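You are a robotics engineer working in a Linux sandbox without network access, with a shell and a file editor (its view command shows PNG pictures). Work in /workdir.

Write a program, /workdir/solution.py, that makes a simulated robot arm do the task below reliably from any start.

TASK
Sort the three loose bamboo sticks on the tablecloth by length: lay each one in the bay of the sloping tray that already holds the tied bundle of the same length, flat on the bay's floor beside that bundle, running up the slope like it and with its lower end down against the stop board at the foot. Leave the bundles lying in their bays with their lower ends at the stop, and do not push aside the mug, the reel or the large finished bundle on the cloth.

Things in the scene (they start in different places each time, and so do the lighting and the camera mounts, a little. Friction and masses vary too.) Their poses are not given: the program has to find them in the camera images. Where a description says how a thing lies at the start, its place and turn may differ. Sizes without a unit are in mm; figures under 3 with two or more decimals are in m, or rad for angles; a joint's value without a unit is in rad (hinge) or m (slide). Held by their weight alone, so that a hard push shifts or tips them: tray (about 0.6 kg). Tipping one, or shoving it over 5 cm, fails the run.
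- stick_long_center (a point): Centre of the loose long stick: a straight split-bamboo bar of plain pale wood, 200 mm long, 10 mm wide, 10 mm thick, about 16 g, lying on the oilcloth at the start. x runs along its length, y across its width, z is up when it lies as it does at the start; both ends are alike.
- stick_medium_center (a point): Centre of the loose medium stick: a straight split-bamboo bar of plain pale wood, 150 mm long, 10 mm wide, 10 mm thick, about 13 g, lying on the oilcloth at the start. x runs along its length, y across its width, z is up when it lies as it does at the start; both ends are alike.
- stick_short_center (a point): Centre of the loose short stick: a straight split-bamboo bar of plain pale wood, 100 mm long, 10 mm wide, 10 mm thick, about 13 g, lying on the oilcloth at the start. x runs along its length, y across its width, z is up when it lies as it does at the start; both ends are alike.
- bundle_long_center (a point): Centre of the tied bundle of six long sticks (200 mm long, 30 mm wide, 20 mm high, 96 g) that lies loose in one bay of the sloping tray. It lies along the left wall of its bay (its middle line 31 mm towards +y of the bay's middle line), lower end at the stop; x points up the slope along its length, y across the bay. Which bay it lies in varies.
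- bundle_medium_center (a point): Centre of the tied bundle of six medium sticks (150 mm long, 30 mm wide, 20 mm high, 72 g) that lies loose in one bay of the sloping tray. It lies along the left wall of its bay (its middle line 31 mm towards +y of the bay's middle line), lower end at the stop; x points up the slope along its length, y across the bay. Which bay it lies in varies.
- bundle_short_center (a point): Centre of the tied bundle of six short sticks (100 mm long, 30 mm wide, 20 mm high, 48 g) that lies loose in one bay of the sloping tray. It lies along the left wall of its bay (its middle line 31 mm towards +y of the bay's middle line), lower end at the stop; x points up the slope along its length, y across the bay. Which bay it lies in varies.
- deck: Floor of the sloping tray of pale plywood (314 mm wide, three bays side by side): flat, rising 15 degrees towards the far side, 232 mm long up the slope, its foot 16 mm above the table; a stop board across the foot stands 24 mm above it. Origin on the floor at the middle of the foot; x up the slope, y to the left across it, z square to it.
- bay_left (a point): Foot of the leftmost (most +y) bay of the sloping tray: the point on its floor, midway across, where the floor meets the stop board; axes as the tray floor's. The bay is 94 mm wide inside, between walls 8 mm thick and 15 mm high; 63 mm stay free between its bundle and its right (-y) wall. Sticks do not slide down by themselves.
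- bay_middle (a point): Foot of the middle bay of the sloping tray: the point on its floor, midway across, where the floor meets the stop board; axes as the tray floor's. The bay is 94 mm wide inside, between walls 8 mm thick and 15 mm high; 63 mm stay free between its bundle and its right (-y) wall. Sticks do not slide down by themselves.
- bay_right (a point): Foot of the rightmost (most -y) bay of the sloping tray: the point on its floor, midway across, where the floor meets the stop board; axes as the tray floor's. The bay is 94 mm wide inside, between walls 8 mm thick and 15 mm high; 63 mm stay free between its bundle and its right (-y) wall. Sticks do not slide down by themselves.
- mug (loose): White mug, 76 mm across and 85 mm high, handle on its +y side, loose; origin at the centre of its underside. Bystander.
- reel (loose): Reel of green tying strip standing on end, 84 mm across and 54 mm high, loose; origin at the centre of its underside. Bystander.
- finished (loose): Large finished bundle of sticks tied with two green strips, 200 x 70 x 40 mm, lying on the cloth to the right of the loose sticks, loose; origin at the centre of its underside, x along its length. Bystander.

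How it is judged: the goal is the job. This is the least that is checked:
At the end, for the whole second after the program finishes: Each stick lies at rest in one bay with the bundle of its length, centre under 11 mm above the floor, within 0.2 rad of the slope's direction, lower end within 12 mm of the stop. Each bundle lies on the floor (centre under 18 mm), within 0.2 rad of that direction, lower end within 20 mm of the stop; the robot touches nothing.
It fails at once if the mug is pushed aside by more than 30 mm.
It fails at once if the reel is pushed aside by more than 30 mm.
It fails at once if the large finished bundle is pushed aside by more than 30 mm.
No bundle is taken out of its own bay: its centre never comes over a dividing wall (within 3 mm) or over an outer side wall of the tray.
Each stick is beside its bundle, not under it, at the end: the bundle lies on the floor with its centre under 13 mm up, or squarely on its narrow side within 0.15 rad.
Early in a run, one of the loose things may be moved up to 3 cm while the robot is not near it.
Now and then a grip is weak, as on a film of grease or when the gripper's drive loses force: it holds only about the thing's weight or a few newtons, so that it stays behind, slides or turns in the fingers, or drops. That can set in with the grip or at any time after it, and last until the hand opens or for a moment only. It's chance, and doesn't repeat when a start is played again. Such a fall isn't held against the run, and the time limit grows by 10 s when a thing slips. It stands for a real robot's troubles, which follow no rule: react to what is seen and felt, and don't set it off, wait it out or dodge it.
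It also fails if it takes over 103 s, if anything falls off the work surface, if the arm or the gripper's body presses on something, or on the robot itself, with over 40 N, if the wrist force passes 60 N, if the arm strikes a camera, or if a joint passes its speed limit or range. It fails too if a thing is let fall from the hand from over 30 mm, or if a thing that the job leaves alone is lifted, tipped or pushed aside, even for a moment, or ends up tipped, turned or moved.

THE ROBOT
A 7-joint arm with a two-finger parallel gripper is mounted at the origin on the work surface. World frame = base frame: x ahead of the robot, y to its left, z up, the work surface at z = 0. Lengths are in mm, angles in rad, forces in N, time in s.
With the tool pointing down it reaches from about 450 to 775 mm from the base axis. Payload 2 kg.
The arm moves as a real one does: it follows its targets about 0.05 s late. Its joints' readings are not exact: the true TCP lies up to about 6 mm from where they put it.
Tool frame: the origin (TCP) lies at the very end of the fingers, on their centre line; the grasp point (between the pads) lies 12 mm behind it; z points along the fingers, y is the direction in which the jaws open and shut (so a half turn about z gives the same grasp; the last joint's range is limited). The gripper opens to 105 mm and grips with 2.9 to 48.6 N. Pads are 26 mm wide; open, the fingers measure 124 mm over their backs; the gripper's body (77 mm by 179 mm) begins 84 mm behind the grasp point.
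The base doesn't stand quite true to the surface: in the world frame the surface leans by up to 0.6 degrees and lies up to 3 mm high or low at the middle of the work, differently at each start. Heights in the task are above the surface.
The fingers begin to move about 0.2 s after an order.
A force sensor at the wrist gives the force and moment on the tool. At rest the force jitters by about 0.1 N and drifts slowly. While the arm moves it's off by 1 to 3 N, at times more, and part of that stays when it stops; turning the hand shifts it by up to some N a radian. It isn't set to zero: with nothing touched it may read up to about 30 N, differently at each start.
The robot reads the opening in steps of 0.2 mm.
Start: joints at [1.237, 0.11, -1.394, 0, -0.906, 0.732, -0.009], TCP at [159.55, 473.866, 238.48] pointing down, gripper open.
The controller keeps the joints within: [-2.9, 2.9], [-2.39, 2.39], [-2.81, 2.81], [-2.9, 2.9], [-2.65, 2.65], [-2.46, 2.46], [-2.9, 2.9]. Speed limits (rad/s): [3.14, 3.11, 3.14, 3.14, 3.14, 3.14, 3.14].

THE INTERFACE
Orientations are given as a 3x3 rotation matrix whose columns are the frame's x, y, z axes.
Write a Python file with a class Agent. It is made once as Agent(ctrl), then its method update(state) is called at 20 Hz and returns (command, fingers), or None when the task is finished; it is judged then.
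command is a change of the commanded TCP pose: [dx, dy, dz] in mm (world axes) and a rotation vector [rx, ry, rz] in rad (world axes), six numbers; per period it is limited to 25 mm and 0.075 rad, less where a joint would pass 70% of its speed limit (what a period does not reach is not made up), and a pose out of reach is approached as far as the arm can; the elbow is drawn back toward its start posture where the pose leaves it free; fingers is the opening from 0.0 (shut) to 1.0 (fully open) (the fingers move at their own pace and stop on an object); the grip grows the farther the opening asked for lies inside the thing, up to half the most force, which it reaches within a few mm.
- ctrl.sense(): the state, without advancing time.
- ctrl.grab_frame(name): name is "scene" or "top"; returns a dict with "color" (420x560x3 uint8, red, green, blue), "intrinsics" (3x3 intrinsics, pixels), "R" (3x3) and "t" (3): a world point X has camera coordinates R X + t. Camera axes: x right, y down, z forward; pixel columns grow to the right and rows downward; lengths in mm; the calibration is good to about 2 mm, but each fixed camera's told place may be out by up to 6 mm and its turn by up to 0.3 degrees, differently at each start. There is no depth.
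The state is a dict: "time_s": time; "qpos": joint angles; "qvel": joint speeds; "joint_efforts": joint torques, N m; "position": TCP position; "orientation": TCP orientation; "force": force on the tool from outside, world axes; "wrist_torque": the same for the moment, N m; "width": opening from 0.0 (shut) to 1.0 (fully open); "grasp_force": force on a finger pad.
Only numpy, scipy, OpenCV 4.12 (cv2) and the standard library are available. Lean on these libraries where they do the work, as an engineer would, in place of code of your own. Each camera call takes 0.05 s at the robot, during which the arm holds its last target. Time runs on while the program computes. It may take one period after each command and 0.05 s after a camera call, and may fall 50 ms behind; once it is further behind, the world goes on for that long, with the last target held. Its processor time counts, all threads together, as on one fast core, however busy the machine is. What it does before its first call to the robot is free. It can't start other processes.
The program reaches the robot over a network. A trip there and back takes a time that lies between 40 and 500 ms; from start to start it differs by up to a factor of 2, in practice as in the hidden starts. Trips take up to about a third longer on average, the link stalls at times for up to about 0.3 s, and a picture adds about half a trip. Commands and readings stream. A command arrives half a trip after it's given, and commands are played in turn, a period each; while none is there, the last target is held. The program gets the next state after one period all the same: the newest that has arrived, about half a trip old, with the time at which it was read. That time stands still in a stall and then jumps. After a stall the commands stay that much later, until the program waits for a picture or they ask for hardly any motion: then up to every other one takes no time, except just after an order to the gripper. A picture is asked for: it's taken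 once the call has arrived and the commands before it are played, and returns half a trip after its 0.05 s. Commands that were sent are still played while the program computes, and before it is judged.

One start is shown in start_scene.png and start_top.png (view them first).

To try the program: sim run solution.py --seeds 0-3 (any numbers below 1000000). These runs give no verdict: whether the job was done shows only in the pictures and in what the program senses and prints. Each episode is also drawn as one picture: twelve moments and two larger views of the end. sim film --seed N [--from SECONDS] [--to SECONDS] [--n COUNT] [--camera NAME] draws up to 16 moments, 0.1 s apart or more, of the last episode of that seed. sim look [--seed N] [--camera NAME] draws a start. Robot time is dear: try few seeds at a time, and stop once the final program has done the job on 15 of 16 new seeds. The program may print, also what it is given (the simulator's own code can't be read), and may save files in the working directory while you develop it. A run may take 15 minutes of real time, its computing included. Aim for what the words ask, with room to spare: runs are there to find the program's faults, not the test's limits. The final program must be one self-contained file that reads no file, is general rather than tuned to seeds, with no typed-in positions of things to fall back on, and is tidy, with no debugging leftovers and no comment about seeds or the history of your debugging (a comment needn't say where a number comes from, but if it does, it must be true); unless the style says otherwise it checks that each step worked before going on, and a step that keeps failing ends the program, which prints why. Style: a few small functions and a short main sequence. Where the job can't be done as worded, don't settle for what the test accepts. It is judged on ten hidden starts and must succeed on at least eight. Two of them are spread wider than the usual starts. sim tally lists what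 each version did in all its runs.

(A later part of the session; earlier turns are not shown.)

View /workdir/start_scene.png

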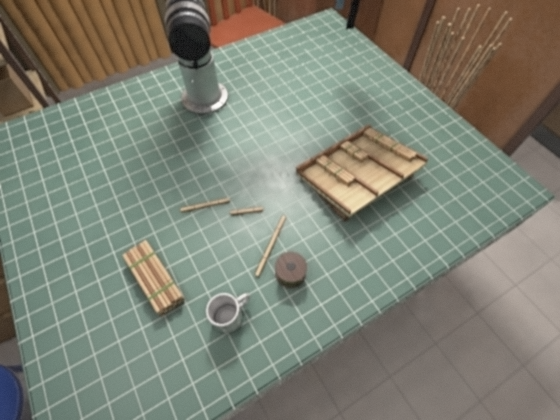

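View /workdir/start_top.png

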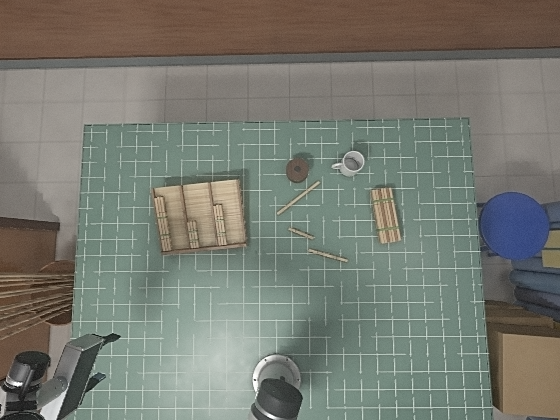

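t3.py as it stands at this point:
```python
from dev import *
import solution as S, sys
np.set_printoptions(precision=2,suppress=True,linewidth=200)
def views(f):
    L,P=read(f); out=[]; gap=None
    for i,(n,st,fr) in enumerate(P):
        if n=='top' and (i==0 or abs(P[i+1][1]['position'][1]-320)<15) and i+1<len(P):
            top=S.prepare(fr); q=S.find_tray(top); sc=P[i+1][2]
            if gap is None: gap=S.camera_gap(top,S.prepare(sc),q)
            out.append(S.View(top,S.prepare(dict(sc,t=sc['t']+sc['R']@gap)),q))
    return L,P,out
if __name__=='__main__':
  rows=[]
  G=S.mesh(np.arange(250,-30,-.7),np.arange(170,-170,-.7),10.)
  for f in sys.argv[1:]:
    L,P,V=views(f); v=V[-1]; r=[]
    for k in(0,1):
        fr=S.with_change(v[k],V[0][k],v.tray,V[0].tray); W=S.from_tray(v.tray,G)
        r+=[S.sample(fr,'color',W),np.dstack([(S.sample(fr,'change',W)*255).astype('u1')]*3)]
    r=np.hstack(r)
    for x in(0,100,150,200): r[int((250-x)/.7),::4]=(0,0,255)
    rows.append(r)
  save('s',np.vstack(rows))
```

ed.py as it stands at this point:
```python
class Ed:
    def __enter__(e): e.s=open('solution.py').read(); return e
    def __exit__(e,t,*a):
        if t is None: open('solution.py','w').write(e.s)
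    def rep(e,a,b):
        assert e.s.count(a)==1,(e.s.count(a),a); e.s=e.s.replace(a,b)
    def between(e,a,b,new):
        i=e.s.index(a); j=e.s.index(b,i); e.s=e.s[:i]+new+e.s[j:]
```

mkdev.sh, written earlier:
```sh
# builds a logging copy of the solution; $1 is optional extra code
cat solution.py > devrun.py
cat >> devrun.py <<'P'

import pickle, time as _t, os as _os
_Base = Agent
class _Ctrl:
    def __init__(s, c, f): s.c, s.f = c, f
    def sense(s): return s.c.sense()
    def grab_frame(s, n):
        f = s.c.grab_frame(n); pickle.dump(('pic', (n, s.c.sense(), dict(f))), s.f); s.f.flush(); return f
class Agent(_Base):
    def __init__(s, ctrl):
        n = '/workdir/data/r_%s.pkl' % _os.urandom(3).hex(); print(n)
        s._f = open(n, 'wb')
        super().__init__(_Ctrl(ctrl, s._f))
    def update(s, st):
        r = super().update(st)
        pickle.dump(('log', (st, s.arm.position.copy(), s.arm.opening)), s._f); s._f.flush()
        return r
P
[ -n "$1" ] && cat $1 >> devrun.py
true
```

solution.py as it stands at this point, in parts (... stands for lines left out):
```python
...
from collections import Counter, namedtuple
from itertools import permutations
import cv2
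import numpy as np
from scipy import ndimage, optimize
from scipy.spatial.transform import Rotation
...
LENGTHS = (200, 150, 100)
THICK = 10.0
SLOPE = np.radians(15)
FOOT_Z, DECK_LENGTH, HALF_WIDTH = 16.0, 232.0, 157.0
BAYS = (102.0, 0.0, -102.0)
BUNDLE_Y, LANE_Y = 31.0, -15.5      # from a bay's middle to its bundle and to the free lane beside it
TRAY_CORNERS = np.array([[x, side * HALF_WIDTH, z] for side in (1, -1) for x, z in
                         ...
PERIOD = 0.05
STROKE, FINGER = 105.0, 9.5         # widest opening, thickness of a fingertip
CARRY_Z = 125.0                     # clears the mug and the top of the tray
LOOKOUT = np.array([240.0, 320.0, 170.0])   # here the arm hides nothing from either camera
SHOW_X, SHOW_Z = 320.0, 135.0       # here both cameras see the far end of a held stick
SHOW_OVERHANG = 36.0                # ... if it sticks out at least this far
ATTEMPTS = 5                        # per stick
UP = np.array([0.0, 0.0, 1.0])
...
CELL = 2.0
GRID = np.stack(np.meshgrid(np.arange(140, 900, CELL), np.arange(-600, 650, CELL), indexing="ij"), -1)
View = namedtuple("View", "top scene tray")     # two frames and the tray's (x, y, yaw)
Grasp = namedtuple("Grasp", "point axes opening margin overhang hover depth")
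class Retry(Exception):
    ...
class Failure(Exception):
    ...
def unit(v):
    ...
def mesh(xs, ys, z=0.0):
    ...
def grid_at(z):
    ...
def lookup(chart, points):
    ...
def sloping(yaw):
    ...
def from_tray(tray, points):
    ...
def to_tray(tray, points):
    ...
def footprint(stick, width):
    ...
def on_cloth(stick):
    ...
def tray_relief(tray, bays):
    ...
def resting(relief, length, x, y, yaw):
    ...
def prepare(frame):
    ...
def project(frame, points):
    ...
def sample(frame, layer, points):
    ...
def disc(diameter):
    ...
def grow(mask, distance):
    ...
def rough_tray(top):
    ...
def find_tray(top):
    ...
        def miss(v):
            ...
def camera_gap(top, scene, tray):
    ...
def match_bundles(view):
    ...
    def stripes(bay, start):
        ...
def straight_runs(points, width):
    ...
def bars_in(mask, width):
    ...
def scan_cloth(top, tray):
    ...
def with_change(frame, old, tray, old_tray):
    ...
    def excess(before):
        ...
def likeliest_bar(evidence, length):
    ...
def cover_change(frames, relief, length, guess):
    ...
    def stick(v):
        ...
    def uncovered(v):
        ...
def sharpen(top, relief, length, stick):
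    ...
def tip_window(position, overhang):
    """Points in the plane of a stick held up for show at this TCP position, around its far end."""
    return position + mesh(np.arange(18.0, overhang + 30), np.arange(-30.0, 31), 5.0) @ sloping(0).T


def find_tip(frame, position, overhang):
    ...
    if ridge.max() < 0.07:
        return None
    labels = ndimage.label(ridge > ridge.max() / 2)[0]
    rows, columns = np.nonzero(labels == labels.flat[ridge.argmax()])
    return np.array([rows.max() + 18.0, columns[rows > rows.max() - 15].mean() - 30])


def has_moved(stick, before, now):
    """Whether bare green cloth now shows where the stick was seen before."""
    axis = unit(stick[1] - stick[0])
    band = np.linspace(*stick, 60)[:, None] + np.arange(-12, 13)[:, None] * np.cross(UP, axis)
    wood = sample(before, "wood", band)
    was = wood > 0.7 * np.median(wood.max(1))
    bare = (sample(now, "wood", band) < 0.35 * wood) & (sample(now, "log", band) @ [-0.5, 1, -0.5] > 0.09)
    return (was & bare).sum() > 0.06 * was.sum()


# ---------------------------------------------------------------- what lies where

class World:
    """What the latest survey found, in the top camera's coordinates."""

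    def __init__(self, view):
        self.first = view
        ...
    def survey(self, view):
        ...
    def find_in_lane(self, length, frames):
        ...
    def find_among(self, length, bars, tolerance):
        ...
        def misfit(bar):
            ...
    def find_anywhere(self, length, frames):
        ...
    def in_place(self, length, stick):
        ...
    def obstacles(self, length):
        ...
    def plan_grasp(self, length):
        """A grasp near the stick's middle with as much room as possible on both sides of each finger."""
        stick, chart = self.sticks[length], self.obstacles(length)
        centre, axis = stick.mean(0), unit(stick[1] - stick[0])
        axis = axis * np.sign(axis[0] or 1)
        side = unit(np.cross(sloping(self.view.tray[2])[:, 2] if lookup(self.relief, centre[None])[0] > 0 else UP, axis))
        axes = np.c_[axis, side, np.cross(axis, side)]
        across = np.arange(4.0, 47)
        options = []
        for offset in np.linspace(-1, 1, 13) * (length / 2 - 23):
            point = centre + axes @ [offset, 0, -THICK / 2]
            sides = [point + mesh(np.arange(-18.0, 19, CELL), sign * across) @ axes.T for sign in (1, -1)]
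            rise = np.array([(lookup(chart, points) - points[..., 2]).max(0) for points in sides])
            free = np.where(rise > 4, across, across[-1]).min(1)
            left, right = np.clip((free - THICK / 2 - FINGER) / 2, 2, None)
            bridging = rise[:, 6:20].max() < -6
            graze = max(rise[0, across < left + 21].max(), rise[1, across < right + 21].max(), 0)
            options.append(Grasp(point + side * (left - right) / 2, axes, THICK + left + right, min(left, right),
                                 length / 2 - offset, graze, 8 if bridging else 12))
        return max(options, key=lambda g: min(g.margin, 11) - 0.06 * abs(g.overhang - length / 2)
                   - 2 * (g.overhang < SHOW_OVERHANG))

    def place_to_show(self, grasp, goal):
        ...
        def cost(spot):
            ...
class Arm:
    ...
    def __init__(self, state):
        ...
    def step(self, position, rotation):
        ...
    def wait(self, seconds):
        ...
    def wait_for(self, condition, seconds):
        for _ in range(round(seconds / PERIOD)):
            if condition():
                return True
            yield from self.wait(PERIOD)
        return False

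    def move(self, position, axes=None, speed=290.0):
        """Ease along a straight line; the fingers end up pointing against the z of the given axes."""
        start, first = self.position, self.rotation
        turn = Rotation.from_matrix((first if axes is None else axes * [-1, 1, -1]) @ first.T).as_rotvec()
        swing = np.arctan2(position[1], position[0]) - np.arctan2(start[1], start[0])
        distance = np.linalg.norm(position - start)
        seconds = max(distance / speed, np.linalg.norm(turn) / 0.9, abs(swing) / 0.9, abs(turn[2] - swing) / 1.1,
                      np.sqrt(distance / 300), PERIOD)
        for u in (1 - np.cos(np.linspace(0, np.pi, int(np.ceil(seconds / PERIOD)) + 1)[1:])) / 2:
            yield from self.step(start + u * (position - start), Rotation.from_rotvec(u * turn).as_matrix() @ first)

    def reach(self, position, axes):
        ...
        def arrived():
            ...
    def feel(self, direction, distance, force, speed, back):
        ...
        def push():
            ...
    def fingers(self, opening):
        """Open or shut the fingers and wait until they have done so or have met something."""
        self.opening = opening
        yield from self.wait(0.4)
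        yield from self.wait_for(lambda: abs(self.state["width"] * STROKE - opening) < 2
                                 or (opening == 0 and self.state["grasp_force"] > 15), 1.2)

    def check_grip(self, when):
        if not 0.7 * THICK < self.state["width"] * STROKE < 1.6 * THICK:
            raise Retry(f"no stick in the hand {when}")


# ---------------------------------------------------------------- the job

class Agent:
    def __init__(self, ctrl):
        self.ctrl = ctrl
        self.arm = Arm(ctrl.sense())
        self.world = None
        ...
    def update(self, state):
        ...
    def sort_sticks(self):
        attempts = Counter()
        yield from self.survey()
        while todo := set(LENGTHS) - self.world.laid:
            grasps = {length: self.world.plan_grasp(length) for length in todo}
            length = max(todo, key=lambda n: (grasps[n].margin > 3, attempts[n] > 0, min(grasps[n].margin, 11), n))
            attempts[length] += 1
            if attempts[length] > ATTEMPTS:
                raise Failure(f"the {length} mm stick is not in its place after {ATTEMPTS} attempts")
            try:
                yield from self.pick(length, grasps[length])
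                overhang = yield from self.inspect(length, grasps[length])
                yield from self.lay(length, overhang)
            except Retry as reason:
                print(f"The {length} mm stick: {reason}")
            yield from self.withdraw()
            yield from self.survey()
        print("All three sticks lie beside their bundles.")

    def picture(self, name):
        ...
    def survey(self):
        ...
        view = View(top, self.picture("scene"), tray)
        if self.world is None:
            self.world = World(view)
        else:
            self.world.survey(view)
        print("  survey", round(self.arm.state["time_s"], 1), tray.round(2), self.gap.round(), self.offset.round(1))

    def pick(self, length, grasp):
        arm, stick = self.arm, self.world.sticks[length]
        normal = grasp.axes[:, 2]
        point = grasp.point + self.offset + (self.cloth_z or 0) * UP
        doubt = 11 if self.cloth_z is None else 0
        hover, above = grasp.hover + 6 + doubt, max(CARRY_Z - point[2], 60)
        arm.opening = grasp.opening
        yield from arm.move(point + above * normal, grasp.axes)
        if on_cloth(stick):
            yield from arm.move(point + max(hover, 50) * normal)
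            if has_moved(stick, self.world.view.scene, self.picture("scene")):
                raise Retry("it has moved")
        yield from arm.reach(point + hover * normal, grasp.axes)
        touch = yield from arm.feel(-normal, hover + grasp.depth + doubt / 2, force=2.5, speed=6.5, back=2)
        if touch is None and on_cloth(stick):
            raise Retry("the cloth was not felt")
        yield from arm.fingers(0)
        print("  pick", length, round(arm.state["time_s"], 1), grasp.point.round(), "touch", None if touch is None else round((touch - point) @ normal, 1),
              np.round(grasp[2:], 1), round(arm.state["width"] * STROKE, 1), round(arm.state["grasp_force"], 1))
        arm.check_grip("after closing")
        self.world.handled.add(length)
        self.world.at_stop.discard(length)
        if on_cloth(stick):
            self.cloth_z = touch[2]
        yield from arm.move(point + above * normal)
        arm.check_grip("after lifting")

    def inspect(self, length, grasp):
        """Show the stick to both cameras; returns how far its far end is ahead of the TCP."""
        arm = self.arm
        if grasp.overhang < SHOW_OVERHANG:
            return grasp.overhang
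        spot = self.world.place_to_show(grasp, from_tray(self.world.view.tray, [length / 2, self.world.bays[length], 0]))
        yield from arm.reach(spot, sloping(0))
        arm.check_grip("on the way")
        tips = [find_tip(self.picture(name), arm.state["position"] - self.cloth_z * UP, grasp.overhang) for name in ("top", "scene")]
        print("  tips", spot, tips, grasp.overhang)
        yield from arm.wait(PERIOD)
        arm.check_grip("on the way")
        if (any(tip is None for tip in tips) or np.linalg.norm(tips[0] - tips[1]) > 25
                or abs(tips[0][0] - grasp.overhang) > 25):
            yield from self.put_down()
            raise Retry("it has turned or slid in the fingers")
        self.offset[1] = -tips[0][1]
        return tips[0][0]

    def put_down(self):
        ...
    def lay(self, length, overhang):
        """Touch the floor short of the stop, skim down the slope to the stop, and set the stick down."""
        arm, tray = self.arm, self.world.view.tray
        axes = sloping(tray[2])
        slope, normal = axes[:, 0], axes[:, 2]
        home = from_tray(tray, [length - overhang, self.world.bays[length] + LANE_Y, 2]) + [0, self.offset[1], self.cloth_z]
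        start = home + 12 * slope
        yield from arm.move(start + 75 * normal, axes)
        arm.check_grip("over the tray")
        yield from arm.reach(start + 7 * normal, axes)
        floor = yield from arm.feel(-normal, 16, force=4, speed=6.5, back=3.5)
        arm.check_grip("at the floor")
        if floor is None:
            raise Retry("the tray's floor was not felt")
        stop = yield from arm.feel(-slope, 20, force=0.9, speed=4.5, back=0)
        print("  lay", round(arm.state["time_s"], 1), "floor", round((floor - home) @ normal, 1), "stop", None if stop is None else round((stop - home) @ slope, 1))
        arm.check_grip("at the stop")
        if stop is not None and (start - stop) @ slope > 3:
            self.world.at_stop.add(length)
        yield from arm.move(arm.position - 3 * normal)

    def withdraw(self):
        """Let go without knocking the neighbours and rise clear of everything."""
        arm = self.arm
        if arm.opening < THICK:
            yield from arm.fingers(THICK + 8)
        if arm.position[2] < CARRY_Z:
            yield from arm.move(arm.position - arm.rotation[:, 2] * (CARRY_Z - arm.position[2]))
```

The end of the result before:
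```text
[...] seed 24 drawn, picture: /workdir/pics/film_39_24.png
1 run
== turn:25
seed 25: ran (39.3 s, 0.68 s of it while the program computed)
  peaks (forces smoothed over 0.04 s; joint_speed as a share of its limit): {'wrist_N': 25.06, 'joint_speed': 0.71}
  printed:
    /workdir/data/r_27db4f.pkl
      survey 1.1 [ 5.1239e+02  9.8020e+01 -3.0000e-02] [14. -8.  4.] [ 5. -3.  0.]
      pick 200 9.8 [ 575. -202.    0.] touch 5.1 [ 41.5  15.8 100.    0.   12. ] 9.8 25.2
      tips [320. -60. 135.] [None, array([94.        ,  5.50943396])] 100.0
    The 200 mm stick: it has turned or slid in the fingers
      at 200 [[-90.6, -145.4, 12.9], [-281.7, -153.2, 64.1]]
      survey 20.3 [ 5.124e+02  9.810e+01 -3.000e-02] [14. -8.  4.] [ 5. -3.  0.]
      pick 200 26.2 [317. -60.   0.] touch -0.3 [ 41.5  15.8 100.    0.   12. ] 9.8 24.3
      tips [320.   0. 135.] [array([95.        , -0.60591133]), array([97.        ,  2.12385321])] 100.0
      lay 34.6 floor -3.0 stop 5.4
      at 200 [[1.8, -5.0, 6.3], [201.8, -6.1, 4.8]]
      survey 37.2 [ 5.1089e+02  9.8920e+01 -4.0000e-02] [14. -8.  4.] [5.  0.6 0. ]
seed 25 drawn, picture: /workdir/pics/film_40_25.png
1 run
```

```bash
cd /workdir; mv data/r_* runs; cat > t8.py <<'E'
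from t3 import *
ims=[];cases=[]
for f in sorted(glob.glob('runs/r_??????.pkl')):
    L,P=read(f); last=None; seen=set()
    for i,(n,st,fr) in enumerate(P):
        if n=='scene' and P[i-1][0]=='top' and abs(st['position'][1]-320)<15: last=fr
        elif n=='scene' and P[i-1][0]=='scene' and i>2:
            c=st['position']; key=tuple((c[:2]//12).astype(int))
            if key in seen: continue
            seen.add(key)
            G=S.mesh(c[0]+np.arange(120,-120,-1.),c[1]+np.arange(120,-120,-1.),5.)
            im=np.hstack([S.sample(x,'color',G) for x in(last,fr)]); cv2.putText(im,f[7:13]+' %.0f'%st['time_s'],(3,15),0,.5,(255,255,0)); ims.append(im)
ims+=[ims[0]*0]*(-len(ims)%4)
save('s',np.vstack([np.hstack(ims[i:i+4]) for i in range(0,len(ims),4)]))
L,P=read('runs/r_d7e125.pkl')
for st,p,o in L:
    if 20.2<st['time_s']<22.6: print('%.2f'%st['time_s'],p.round(1),(st['position']-p).round(1),(st['force']-L[0][0]['force']).round(1),round(st['width']*105,1))
for f in sorted(glob.glob('runs/r_??????.pkl')):
    L,P=read(f); print(f,[(round(l[0]['time_s']),int(np.abs(l[0]['qvel']).argmax())) for l in L if np.abs(l[0]['qvel']).max()>2.1][::2])
E
python3 t8.py
```

View /workdir/pics/s.png

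```text
20.22 [460.   33.  129.5] [-61.9 -78.   -1.3] [-0.8 -1.3  1.9] 9.8
20.25 [471.2  48.4 129.1] [-64.4 -81.5  -1.2] [-1.4  0.1 -0.1] 9.8
20.30 [481.4  62.4 128.7] [-60.8 -77.4  -1.3] [-0.6 -1.4 -2. ] 9.8
20.38 [490.3  74.7 128.4] [-49.6 -63.   -1.8] [ 1.2 -1.3  0.4] 9.8
20.43 [497.9  85.1 128.1] [-45.1 -56.5  -2.3] [ 0.8 -0.4  1.2] 9.8
20.48 [503.9  93.4 127.8] [-39.8 -49.1  -2.8] [2.1 0.2 0.1] 9.8
20.52 [508.3  99.5 127.7] [-33.7 -40.7  -3.3] [ 0.3 -0.1  1.7] 9.8
20.57 [510.9 103.1 127.6] [-26.9 -31.5  -3.8] [ 0.6  0.6 -0.2] 9.8
20.62 [511.8 104.4 127.5] [-19.7 -21.9  -4.2] [ 0.8  0.6 -0.3] 9.8
20.68 [512.2 104.3 125.9] [-13.4 -12.9  -3. ] [ 0.5  0.1 -0.4] 9.8
20.73 [513.5 104.1 121.3] [-9.6 -6.   1.4] [ 0.2  1.3 -0.1] 11.8
20.77 [515.4 103.9 114. ] [-8.2 -1.5  8.6] [0.3 1.5 0.5] 14.9
20.82 [517.9 103.6 104.8] [-8.9  0.4 18.2] [0.1 0.1 0.2] 16.1
20.88 [520.6 103.3  94.7] [-10.2   0.9  29. ] [-0.4 -0.6  0.8] 16.5
20.93 [523.3 102.9  84.5] [-11.4   1.2  38.5] [-0.9 -0.4  1.2] 16.7
20.98 [525.7 102.6  75.4] [-9.2  2.5 44. ] [ 0.  -0.9  2.1] 16.7
21.02 [527.6 102.4  68.1] [-8.4  3.5 46.6] [ 0.8 -0.3  1.5] 16.7
21.07 [528.9 102.2  63.4] [-6.8  4.4 39.4] [0.6 0.7 0.2] 16.7
21.12 [529.3 102.2  61.8] [-5.9  4.3 31.4] [-0.4  0.3  0.3] 15.5
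21.15 [529.3 102.2  61.8] [-4.8  4.1 24. ] [-0.8 -0.3 -0.8] 12.0
21.23 [529.3 102.2  61.8] [-2.6  3.3  9.6] [-0.5 -1.  -1.5] 3.1
21.27 [529.3 102.2  61.8] [-0.3  2.9  6. ] [-25.3  -2.6  85.6] 1.0
21.32 [529.3 102.2  61.8] [3.4 3.1 6.2] [-11.4  -3.4  45.9] 0.4
21.37 [529.3 102.2  61.8] [4.2 3.1 6.3] [-12.2  -2.4  43.8] 0.4
21.43 [529.3 102.2  61.8] [4.3 3.1 6.4] [-12.8  -2.4  45.2] 0.4
21.48 [529.3 102.2  61.8] [4.2 3.1 6.3] [-12.8  -2.4  45.1] 0.4
21.50 [529.3 102.2  61.8] [4.2 3.1 6.4] [-12.7  -2.4  45.2] 0.4
21.57 [529.3 102.2  61.8] [4.3 3.1 6.4] [-12.8  -2.4  45.2] 0.4
21.63 [529.3 102.2  61.8] [4.3 3.1 6.4] [-12.8  -2.5  45.3] 0.4
21.66 [529.3 102.2  61.8] [4.3 3.1 6.4] [-12.8  -2.5  45.2] 0.4
21.73 [529.3 102.2  61.8] [4.2 3.1 6.3] [-12.8  -2.4  45.2] 0.4
21.77 [529.3 102.2  61.8] [4.2 3.1 6.4] [-12.8  -2.5  45.2] 0.4
21.81 [529.3 102.2  61.8] [4.3 3.1 6.4] [-12.8  -2.4  45.2] 0.4
21.86 [529.3 102.2  61.8] [4.3 3.1 6.4] [-12.8  -2.4  45.3] 0.4
21.92 [529.3 102.2  61.8] [4.2 3.1 6.3] [-12.8  -2.4  45.2] 0.4
21.97 [529.3 102.2  61.8] [4.3 3.1 6.3] [-12.8  -2.4  45.2] 0.4
22.02 [529.3 102.2  61.8] [4.3 3.1 6.4] [-12.7  -2.4  45.2] 0.4
22.07 [529.3 102.2  61.8] [4.3 3.1 6.4] [-12.8  -2.5  45.2] 0.4
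22.10 [529.3 102.2  61.8] [4.3 3.1 6.3] [-12.8  -2.5  45.2] 0.4
22.15 [529.3 102.2  61.8] [4.2 3.1 6.3] [-12.8  -2.4  45.2] 0.4
22.23 [529.3 102.2  61.8] [4.3 3.1 6.4] [-12.7  -2.5  45.3] 0.4
22.28 [529.3 102.2  61.8] [4.2 3.1 6.3] [-12.7  -2.4  45.2] 0.4
22.33 [529.3 102.2  61.8] [4.3 3.1 6.4] [-12.8  -2.4  45.1] 0.4
22.38 [529.3 102.2  61.8] [4.2 3.1 6.3] [-12.8  -2.4  45.3] 0.4
22.43 [529.3 102.2  61.8] [4.2 3.1 6.3] [-12.8  -2.4  45.1] 0.4
22.47 [529.3 102.2  61.8] [4.2 3.1 6.3] [-12.8  -2.5  45.2] 0.4
22.52 [529.3 102.2  61.8] [4.2 3.1 6.3] [-12.8  -2.4  45.2] 0.4
22.57 [529.3 102.2  61.8] [4.3 3.1 6.3] [-13.6  -2.4  45.2] 0.4
runs/r_1e4526.pkl []
runs/r_27db4f.pkl [(3, 6), (3, 6), (3, 6)]
runs/r_4fb5c7.pkl []
runs/r_67faf5.pkl [(35, 6), (35, 6), (35, 6)]
runs/r_afbc7b.pkl []
runs/r_d178e0.pkl [(3, 6), (3, 6), (3, 6), (3, 6), (7, 6), (7, 6), (7, 6), (7, 6), (7, 6), (9, 6), (9, 6), (9, 6), (9, 6)]
runs/r_d7e125.pkl []
```

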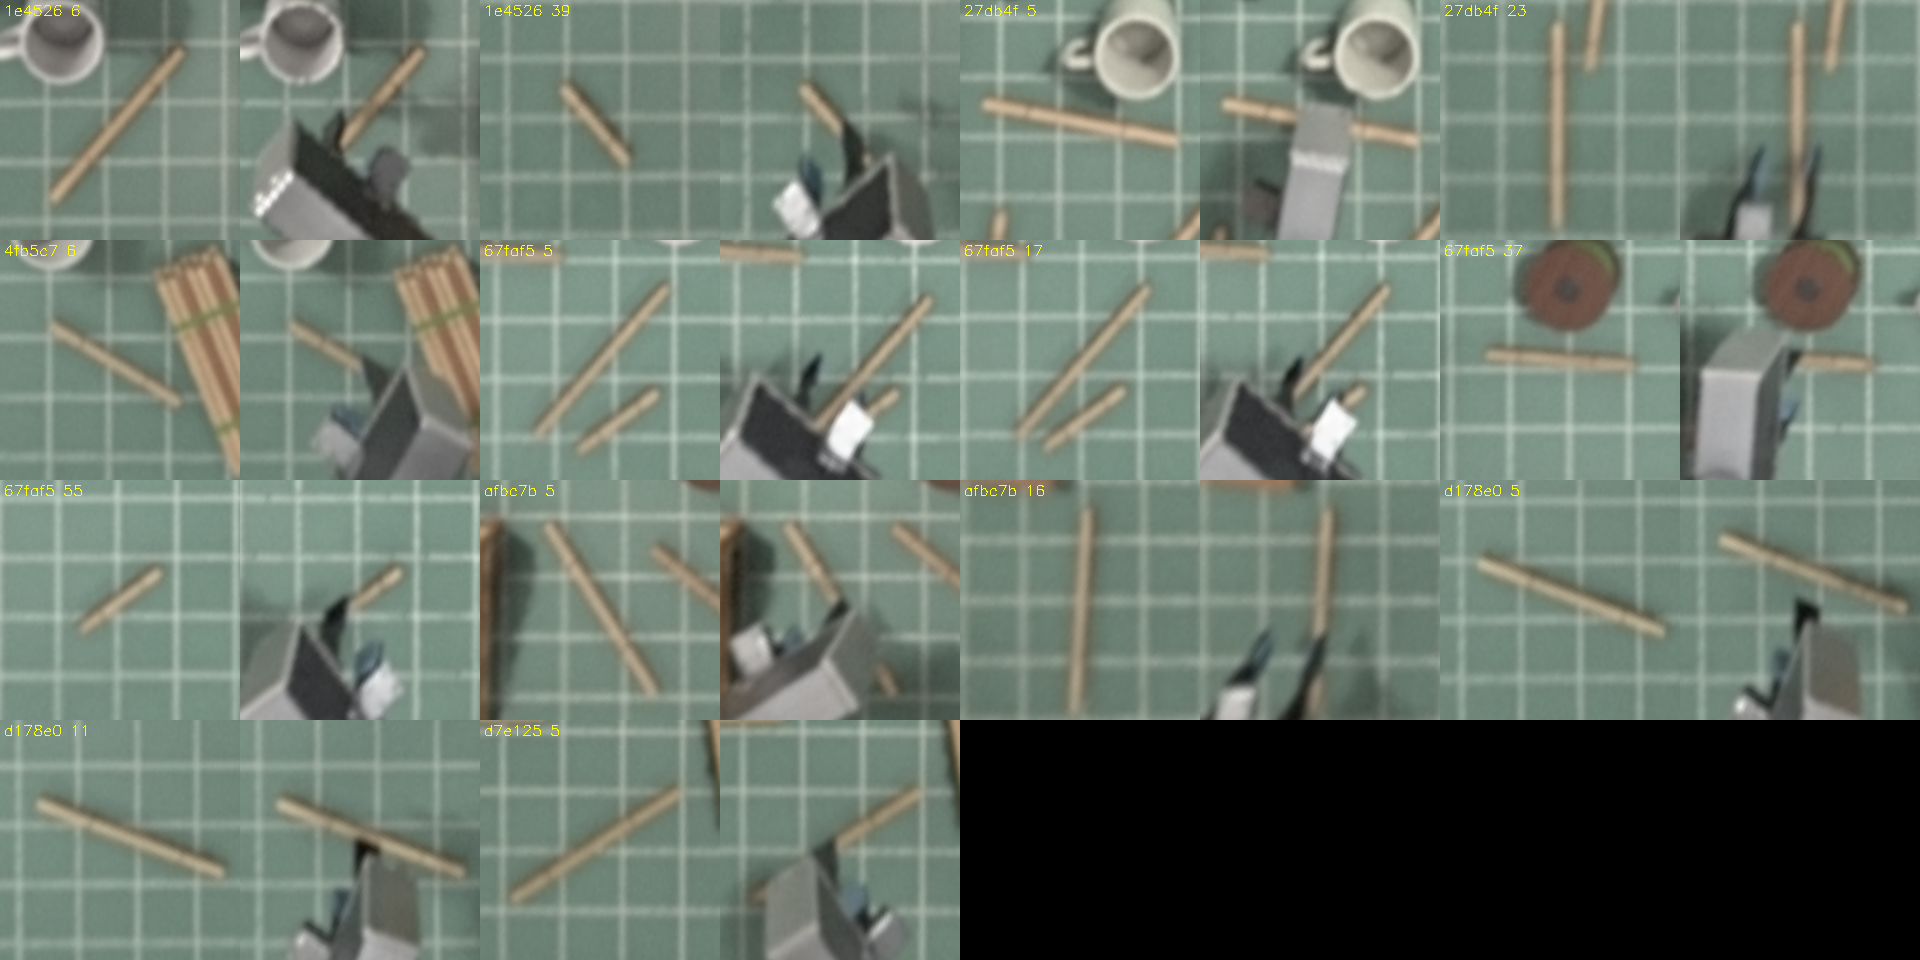

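```bash
cd /workdir; python3 - <<'E'
from ed import Ed
with Ed() as e:
    e.between('def has_moved','# ---------------------------------------------------------------- what','''def has_moved(stick, before, now):
    """Whether wood has appeared near the stick where there was none. The hand may hide part of it."""
    axis, half = unit(stick[1] - stick[0]), np.linalg.norm(stick[1] - stick[0]) / 2
    near = stick.mean(0) + mesh(np.arange(-half - 40, half + 40), np.arange(-40.0, 41)) @ [axis, np.cross(UP, axis), UP]
    warmer = sample(now, "wood", near) - sample(before, "wood", near)
    redder = (sample(now, "log", near) - sample(before, "log", near))[..., 0]
    area = ((warmer > 0.16) & (redder > -0.2) & (sample(now, "wood", near) > 0.19)).sum()
    return area > 50


''')
    e.between('    def move(self','    def feel(','''    def move(self, position, axes=None, speed=290.0, watch=lambda: None):
        """Ease along a straight line; the fingers end up pointing against the z of the given axes."""
        def ease(steps):
            return (1 - np.cos(np.linspace(0, np.pi, steps + 1))) / 2

        start, first = self.position, self.rotation
        turn = Rotation.from_matrix((first if axes is None else axes * [-1, 1, -1]) @ first.T).as_rotvec()
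        path = start + np.outer(ease(20), position - start)
        base_angle = np.arctan2(path[:, 1], path[:, 0])
        joint_rate = 20 * np.abs(np.diff([base_angle, base_angle - turn[2] * ease(20)])).max()      # base and wrist
        distance = np.linalg.norm(position - start)
        seconds = max(distance / speed, np.sqrt(distance / 300), np.linalg.norm(turn) / 0.9, joint_rate / 1.85, PERIOD)
        for u in ease(int(np.ceil(seconds / PERIOD)))[1:]:
            watch()
            yield from self.step(start + u * (position - start), Rotation.from_rotvec(u * turn).as_matrix() @ first)

    def reach(self, position, axes, **how):
        """Move, wait until the arm is there, and make up for any motion that the controller cut short."""
        def arrived():
            if np.linalg.norm(self.state["force"] - free) > 15:
                raise Retry("the hand ran into something")
            return (np.linalg.norm(self.state["position"] - position) < 3 and np.abs(self.state["qvel"]).max() < 0.04
                    and Rotation.from_matrix(self.state["orientation"] @ self.rotation.T).magnitude() < 0.015)

        free = self.state["force"]
        for _ in range(3):
            yield from self.move(position, axes, **how)
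            if (yield from self.wait_for(arrived, 1.5)):
                return
            print("  resync", self.state["position"] - position)
            self.position, self.rotation = self.state["position"], self.state["orientation"]
        raise Retry(f"the arm cannot get to {position.round()}")

''')
    e.rep('''        yield from arm.move(start + 75 * normal, axes)
        arm.check_grip("over the tray")
        yield from arm.reach(start + 7 * normal, axes)
''','''        yield from arm.reach(start + 50 * normal, axes)
        yield from arm.reach(start + 8 * normal, axes, speed=50, watch=lambda: arm.check_grip("over the tray"))
''')
    e.rep('feel(-normal, 16, force=4','feel(-normal, 20, force=4')
    e.rep('rise[1, across < right + 21].max(), 0)','rise[1, across < right + 21].max(),\n                        THICK * (min(left, right) < 7))')
    e.rep('yield from arm.reach(point + hover * normal, grasp.axes)','yield from arm.reach(point + hover * normal, grasp.axes, speed=70)')
    e.rep('''            yield from arm.move(point + max(hover, 50) * normal)
            if has_moved(stick, self.world.view.scene, self.picture("scene")):
                raise Retry("it has moved")
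''','''            if has_moved(stick, self.world.view.scene, self.picture("scene")):
                raise Retry("it has moved")
''')
    e.rep('''        if on_cloth(stick):
            if has_moved(stick, self.world.view.scene, self.picture("scene")):
                raise Retry("it has moved")
''','''        yield from arm.move(point + max(hover, 50) * normal)
        if first_try and on_cloth(stick) and has_moved(stick, self.world.view.scene, self.picture("scene")):
            raise Retry("it has moved")
''')
    e.rep('def pick(self, length, grasp)','def pick(self, length, grasp, first_try)')
    e.rep('self.pick(length, grasps[length])','self.pick(length, grasps[length], first_try=attempts[length] == 1)')
    e.rep('overhang + 30)','overhang + 40)')
    e.rep('grasp.overhang) > 25','grasp.overhang) > 35')
    e.rep('''        if arm.opening < THICK:
            yield from arm.fingers(THICK + 8)
''','''        if arm.opening < THICK and arm.holding():
            yield from arm.fingers(THICK + 8)
''')
    e.rep('''    def check_grip(self, when):
        if not 0.7 * THICK < self.state["width"] * STROKE < 1.6 * THICK:''','''    def holding(self):
        return self.state["width"] * STROKE > 0.7 * THICK

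    def check_grip(self, when):
        if not self.holding():''')
E
cat > t9.py <<'E'
from t3 import *
import inspect
src=inspect.getsource(S.has_moved).replace('return area > 50','return area'); ns=dict(vars(S)); exec(src,ns)
for f in sorted(glob.glob('runs/r_*.pkl')):
    L,P=read(f); out=[]
    for i,(n,st,fr) in enumerate(P):
        if n=='scene' and P[i-1][0]=='top' and abs(st['position'][1]-320)<15: last=fr; top=P[i-1][2]
        elif n=='scene' and P[i-1][0]=='scene' and i>2:
            t=S.prepare(top); b=S.scan_cloth(t,S.find_tray(t)); s=min(b[0]+b[1],key=lambda s:np.linalg.norm((s.mean(0)-st['position'])[:2]))
            out.append((round(st['time_s']),int(ns['has_moved'](s,S.prepare(last),S.prepare(fr)))))
    print(f,out)
E
python3 t9.py
```

```text
runs/r_1e4526.pkl [(6, 0), (19, 0), (39, 0), (46, 0), (53, 0), (59, 0), (66, 0)]
runs/r_217364632.pkl [(4, 0), (28, 0), (49, 0)]
runs/r_217382644.pkl [(4, 0), (9, 0), (15, 0)]
runs/r_217716843.pkl [(5, 0), (26, 0), (46, 0)]
runs/r_217720297.pkl [(5, 0), (26, 0), (46, 0)]
runs/r_217775092.pkl [(5, 0), (26, 0), (45, 0)]
runs/r_27db4f.pkl [(5, 0), (23, 0)]
runs/r_4fb5c7.pkl [(6, 0)]
runs/r_67faf5.pkl [(5, 2013), (17, 0), (37, 0), (55, 0), (61, 0), (68, 0), (74, 0), (80, 0)]
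runs/r_afbc7b.pkl [(5, 0), (16, 0), (20, 0), (24, 0), (28, 0)]
runs/r_d178e0.pkl [(5, 1952), (11, 0)]
runs/r_d7e125.pkl [(5, 0), (12, 0)]
```

```bash
cd /workdir; python3 - <<'E'
from ed import Ed
with Ed() as e:
    e.rep('''    area = ((warmer > 0.16) & (redder > -0.2) & (sample(now, "wood", near) > 0.19)).sum()
    return area > 50''','''    return ((warmer > 0.16) & (redder > -0.2) & (sample(now, "wood", near) > 0.19)).sum() > 80''')
    e.between('    def holding(self)','# ---------------------------------------------------------------- the job','''    def width(self):
        return self.state["width"] * STROKE

    def check_grip(self, when):
        if not 0.88 * THICK < self.width() < 1.5 * THICK:
            raise Retry(f"no stick in the hand {when}")


''')
    e.rep('abs(self.state["width"] * STROKE - opening)','abs(self.width() - opening)')
    e.rep('''        if arm.opening < THICK and arm.holding():
            yield from arm.fingers(THICK + 8)''','''        if arm.opening < THICK and arm.width() > THICK / 2:
            yield from arm.fingers(arm.width() + 8)''')
    e.rep('''> 15:
                raise Retry("the hand ran''','''> 15:
                self.command_from_here = True
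                raise Retry("the hand ran''')
    e.rep('''                self.command_from_here = True
''','')
    e.rep('raise Retry(f"the arm cannot','raise Failure(f"the arm cannot')
    e.rep('first_try=attempts[length] == 1','recheck=attempts[length] <= 2')
    e.s=e.s.replace('first_try','recheck')
E
sh mkdev.sh; sim run devrun.py --seeds 2,15 | grep -v drawn
for a in show:21 high:23; do sed "s/@/${a%:*}/" x_drop.tpl > x.py; sh mkdev.sh x.py; echo == $a; sim run devrun.py --seeds ${a#*:}; done
```

```text
seed 2: ran (75.82 s, 0.7 s of it while the program computed)
  peaks (forces smoothed over 0.04 s; joint_speed as a share of its limit): {'wrist_N': 16.08, 'joint_speed': 0.64}
  printed:
    /workdir/data/r_b3c09a.pkl
      survey 1.0 [ 5.8181e+02  1.5992e+02 -1.3000e-01] [-4.  2. -1.] [-1.3  0.9 -0. ]
      pick 200 11.3 [ 608. -310.    0.] touch 2.1 [ 41.5  15.8 100.    0.   12. ] 9.8 24.6
      tips [ 320. -100.  135.] [array([105.        ,   2.14418605]), array([110.        ,   1.01630435])] 100.0
      lay 21.4 floor 1.4 stop 5.7
      at 200 [[2.6, -5.3, 6.3], [202.6, -3.2, 4.8]]
      survey 24.2 [ 5.8010e+02  1.6011e+02 -1.3000e-01] [-4.  2. -1.] [-1.3 -2.1 -0. ]
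      pick 100 32.6 [ 445. -268.    0.] touch -1.2 [41.5 15.8 50.   0.  12. ] 9.8 25.2
    The 100 mm stick: no stick in the hand after lifting
      at 200 [[2.7, -5.6, 6.3], [202.7, -4.0, 4.8]]
      at 100 [[-50.4, -491.6, 2.1], [-113.0, -563.5, 18.9]]
      survey 35.5 [ 5.8014e+02  1.6010e+02 -1.3000e-01] [-4.  2. -1.] [-1.3 -2.1 -0. ]
      pick 100 44.0 [ 443. -267.    0.] touch 0.0 [41.5 15.8 50.   0.  12. ] 9.8 25.2
      tips [320. -80. 135.] [array([52.        ,  2.23245614]), array([58.       ,  1.0441989])] 50.0
      lay 53.5 floor 3.1 stop 5.8
      at 200 [[3.0, -5.4, 6.3], [203.0, -2.3, 4.8]]
      at 100 [[4.7, -3.6, 5.6], [104.7, -2.1, 4.8]]
      survey 55.9 [ 5.7862e+02  1.5958e+02 -1.2000e-01] [-4.  2. -1.] [-1.3 -2.2 -0. ]
      pick 150 63.5 [609. -43.   0.] touch 2.5 [34.   8.2 23.   0.  12. ] 9.8 24.7
      lay 70.8 floor -0.6 stop 4.1
      at 200 [[3.8, -4.9, 6.3], [203.8, -3.8, 4.8]]
      at 100 [[4.2, -4.2, 5.6], [104.2, -2.1, 4.8]]
      at 150 [[1.4, -7.4, 5.9], [151.4, -5.1, 4.8]]
      survey 73.8 [ 5.7800e+02  1.6038e+02 -1.3000e-01] [-4.  2. -1.] [-1.3 -2.2 -0. ]
    All three sticks lie beside their bundles.
seed 15: ran (74.9 s, 1.15 s of it while the program computed)
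  peaks (forces smoothed over 0.04 s; joint_speed as a share of its limit): {'wrist_N': 16.66, 'joint_speed': 0.7}
  printed:
    /workdir/data/r_935bb5.pkl
      survey 1.0 [ 4.5746e+02  1.9469e+02 -1.4000e-01] [ 11. -10.   3.] [ 4.  -3.4  0. ]
      pick 200 9.5 [ 522. -223.    0.] touch 9.3 [ 41.5  15.8 100.    0.   12. ] 1.2 8.0
    The 200 mm stick: no stick in the hand after closing
      survey 12.3 [ 4.5728e+02  1.9456e+02 -1.4000e-01] [ 11. -10.   3.] [ 4.  -3.4  0. ]
      pick 200 21.9 [ 524. -233.   -0.] touch -0.2 [ 41.5  15.8 100.    0.   12. ] 9.8 24.5
      tips [320. -20. 135.] [array([96.        ,  5.88832487]), array([99.        ,  8.62380952])] 100.0
      lay 31.3 floor -0.7 stop 4.8
      at 200 [[5.8, -7.7, 6.3], [205.8, -7.6, 4.8]]
      survey 33.6 [ 4.5741e+02  1.9495e+02 -1.4000e-01] [ 11. -10.   3.] [ 4.  -5.9  0. ]
      pick 150 41.5 [ 630. -110.   -0.] touch 1.4 [38.  12.2 75.   0.  12. ] 9.8 24.8
      tips [320. 120. 135.] [array([74.        ,  3.91089109]), array([70.        ,  8.25112108])] 75.0
      lay 51.5 floor -1.2 stop 4.1
      at 200 [[7.1, 6.2, 6.3], [207.1, 1.7, 4.8]]
      at 150 [[6.0, 2.3, 5.9], [156.0, 3.4, 4.8]]
      survey 53.7 [ 4.5777e+02  1.9514e+02 -1.4000e-01] [ 11. -10.   3.] [ 4.  -3.9  0. ]
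      pick 100 62.0 [ 461. -241.    0.] touch -1.9 [41.5 15.8 50.   0.  12. ] 9.8 24.4
      tips [320. -80. 135.] [array([50.,  4.]), array([50.       ,  9.1039604])] 50.0
      lay 70.5 floor -1.5 stop 8.4
      at 200 [[4.5, -8.6, 6.3], [204.5, -7.5, 4.8]]
      at 100 [[7.8, -5.5, 5.6], [107.8, -5.5, 4.8]]
      at 150 [[5.7, 5.5, 5.9], [155.6, 0.0, 4.8]]
      survey 72.9 [ 4.5755e+02  1.9553e+02 -1.4000e-01] [ 11. -10.   3.] [ 4. -4.  0.]
    All three sticks lie beside their bundles.
2 run
== show:21
seed 21: ran (33.14 s, 0.88 s of it while the program computed)
  peaks (forces smoothed over 0.04 s; joint_speed as a share of its limit): {'wrist_N': 28.61, 'joint_speed': 0.53}
  printed:
    /workdir/data/r_0d7bd1.pkl
      survey 1.0 [ 4.8943e+02  2.3509e+02 -1.3000e-01] [-3. -6. -1.] [-0.9 -2.  -0. ]
      pick 200 9.8 [599. -32.   0.] touch 5.6 [ 41.5  15.8 100.    0.   12. ] 9.8 24.4
      DROP 11.325
    The 200 mm stick: no stick in the hand on the way
      at 200 [[-51.9, -64.0, 2.5], [-241.3, -77.9, 53.3]]
      survey 13.9 [ 4.8937e+02  2.3514e+02 -1.3000e-01] [-3. -6. -1.] [-0.9 -2.  -0. ]
      pick 200 20.1 [318.  67.   0.] touch 0.3 [ 41.5  15.8 100.    0.   12. ] 9.6 24.3
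      tips [320. 100. 135.] [array([105.        ,   7.60591133]), array([107.        ,   8.85294118])] 100.0
      lay 28.4 floor -0.5 stop 6.6
      at 200 [[3.2, -3.4, 6.3], [203.2, -3.6, 4.8]]
      survey 30.9 [ 4.8859e+02  2.3585e+02 -1.3000e-01] [-3. -6. -1.] [-0.9 -7.6 -0. ]
seed 21 drawn, picture: /workdir/pics/film_43_21.png
1 run
== high:23
seed 23: ran (36.03 s, 0.78 s of it while the program computed)
  peaks (forces smoothed over 0.04 s; joint_speed as a share of its limit): {'wrist_N': 20.41, 'joint_speed': 0.55}
  printed:
    /workdir/data/r_c8c52e.pkl
      survey 1.1 [ 4.3667e+02  2.2913e+02 -1.2000e-01] [4. 4. 1.] [1.6 1.6 0. ]
      pick 200 10.0 [ 449. -337.    0.] touch 7.6 [ 41.5  15.8 100.    0.   12. ] 9.8 24.4
      tips [ 320. -160.  135.] [array([99.        , -2.62886598]), array([92.        ,  0.66502463])] 100.0
      DROP 13.4917
    The 200 mm stick: no stick in the hand over the tray
      at 200 [[-14.1, 17.6, 30.4], [184.4, 18.9, 6.0]]
      survey 16.7 [ 4.3677e+02  2.2898e+02 -1.2000e-01] [4. 4. 1.] [1.6 2.6 0. ]
      pick 200 22.9 [452. 127.  44.] touch -2.0 [ 41.5  15.8 151.3   2.8  12. ] 9.6 24.3
      tips [320.   0. 135.] [array([162.        ,  -1.55026455]), array([161.        ,  -1.32568807])] 151.33333333333334
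      lay 31.8 floor -3.0 stop 4.5
      at 200 [[4.3, -2.4, 6.3], [204.3, 0.8, 4.8]]
      survey 34.0 [ 4.3668e+02  2.2917e+02 -1.2000e-01] [4. 4. 1.] [1.6 1.6 0. ]
seed 23 drawn, picture: /workdir/pics/film_44_23.png
1 run
```

```bash
cd /workdir; python3 -c "
from t3 import *
L,P=read('data/r_935bb5.pkl'); print([(p[0],round(p[1]['time_s'],2),p[1]['position'].round()) for p in P[:5]])
for st,p,o in L[50:90:3]: print(round(st['time_s'],2),st['position'].round())
G=S.mesh(522+np.arange(120,-120,-.6),-223+np.arange(120,-120,-.6),5.)
save('s',np.hstack([S.sample(P[k][2],'color',G) for k in (2,3,5)]))"; sim film --seed 15 --from 3.6 --to 5.9 --n 12
```

View /workdir/pics/s.png

```text
[('top', 1.27, array([239., 323., 173.])), ('scene', 1.55, array([240., 322., 173.])), ('scene', 1.74, array([240., 321., 172.])), ('scene', 4.86, array([ 524., -226.,   48.])), ('top', 12.62, array([238., 319., 170.]))]
3.29 [409. -16. 140.]
3.39 [428. -54. 136.]
3.59 [ 462. -118.  130.]
3.75 [ 475. -140.  131.]
3.89 [ 497. -178.  127.]
4.04 [ 512. -205.  124.]
4.2 [ 521. -221.  123.]
4.35 [ 524. -225.  124.]
4.48 [ 529. -227.  108.]
4.97 [ 524. -226.   48.]
5.12 [ 526. -227.   48.]
5.27 [ 529. -228.   40.]
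5.39 [ 526. -227.   25.]
5.58 [ 525. -226.   17.]
picture: /workdir/pics/part_2_15.png
```

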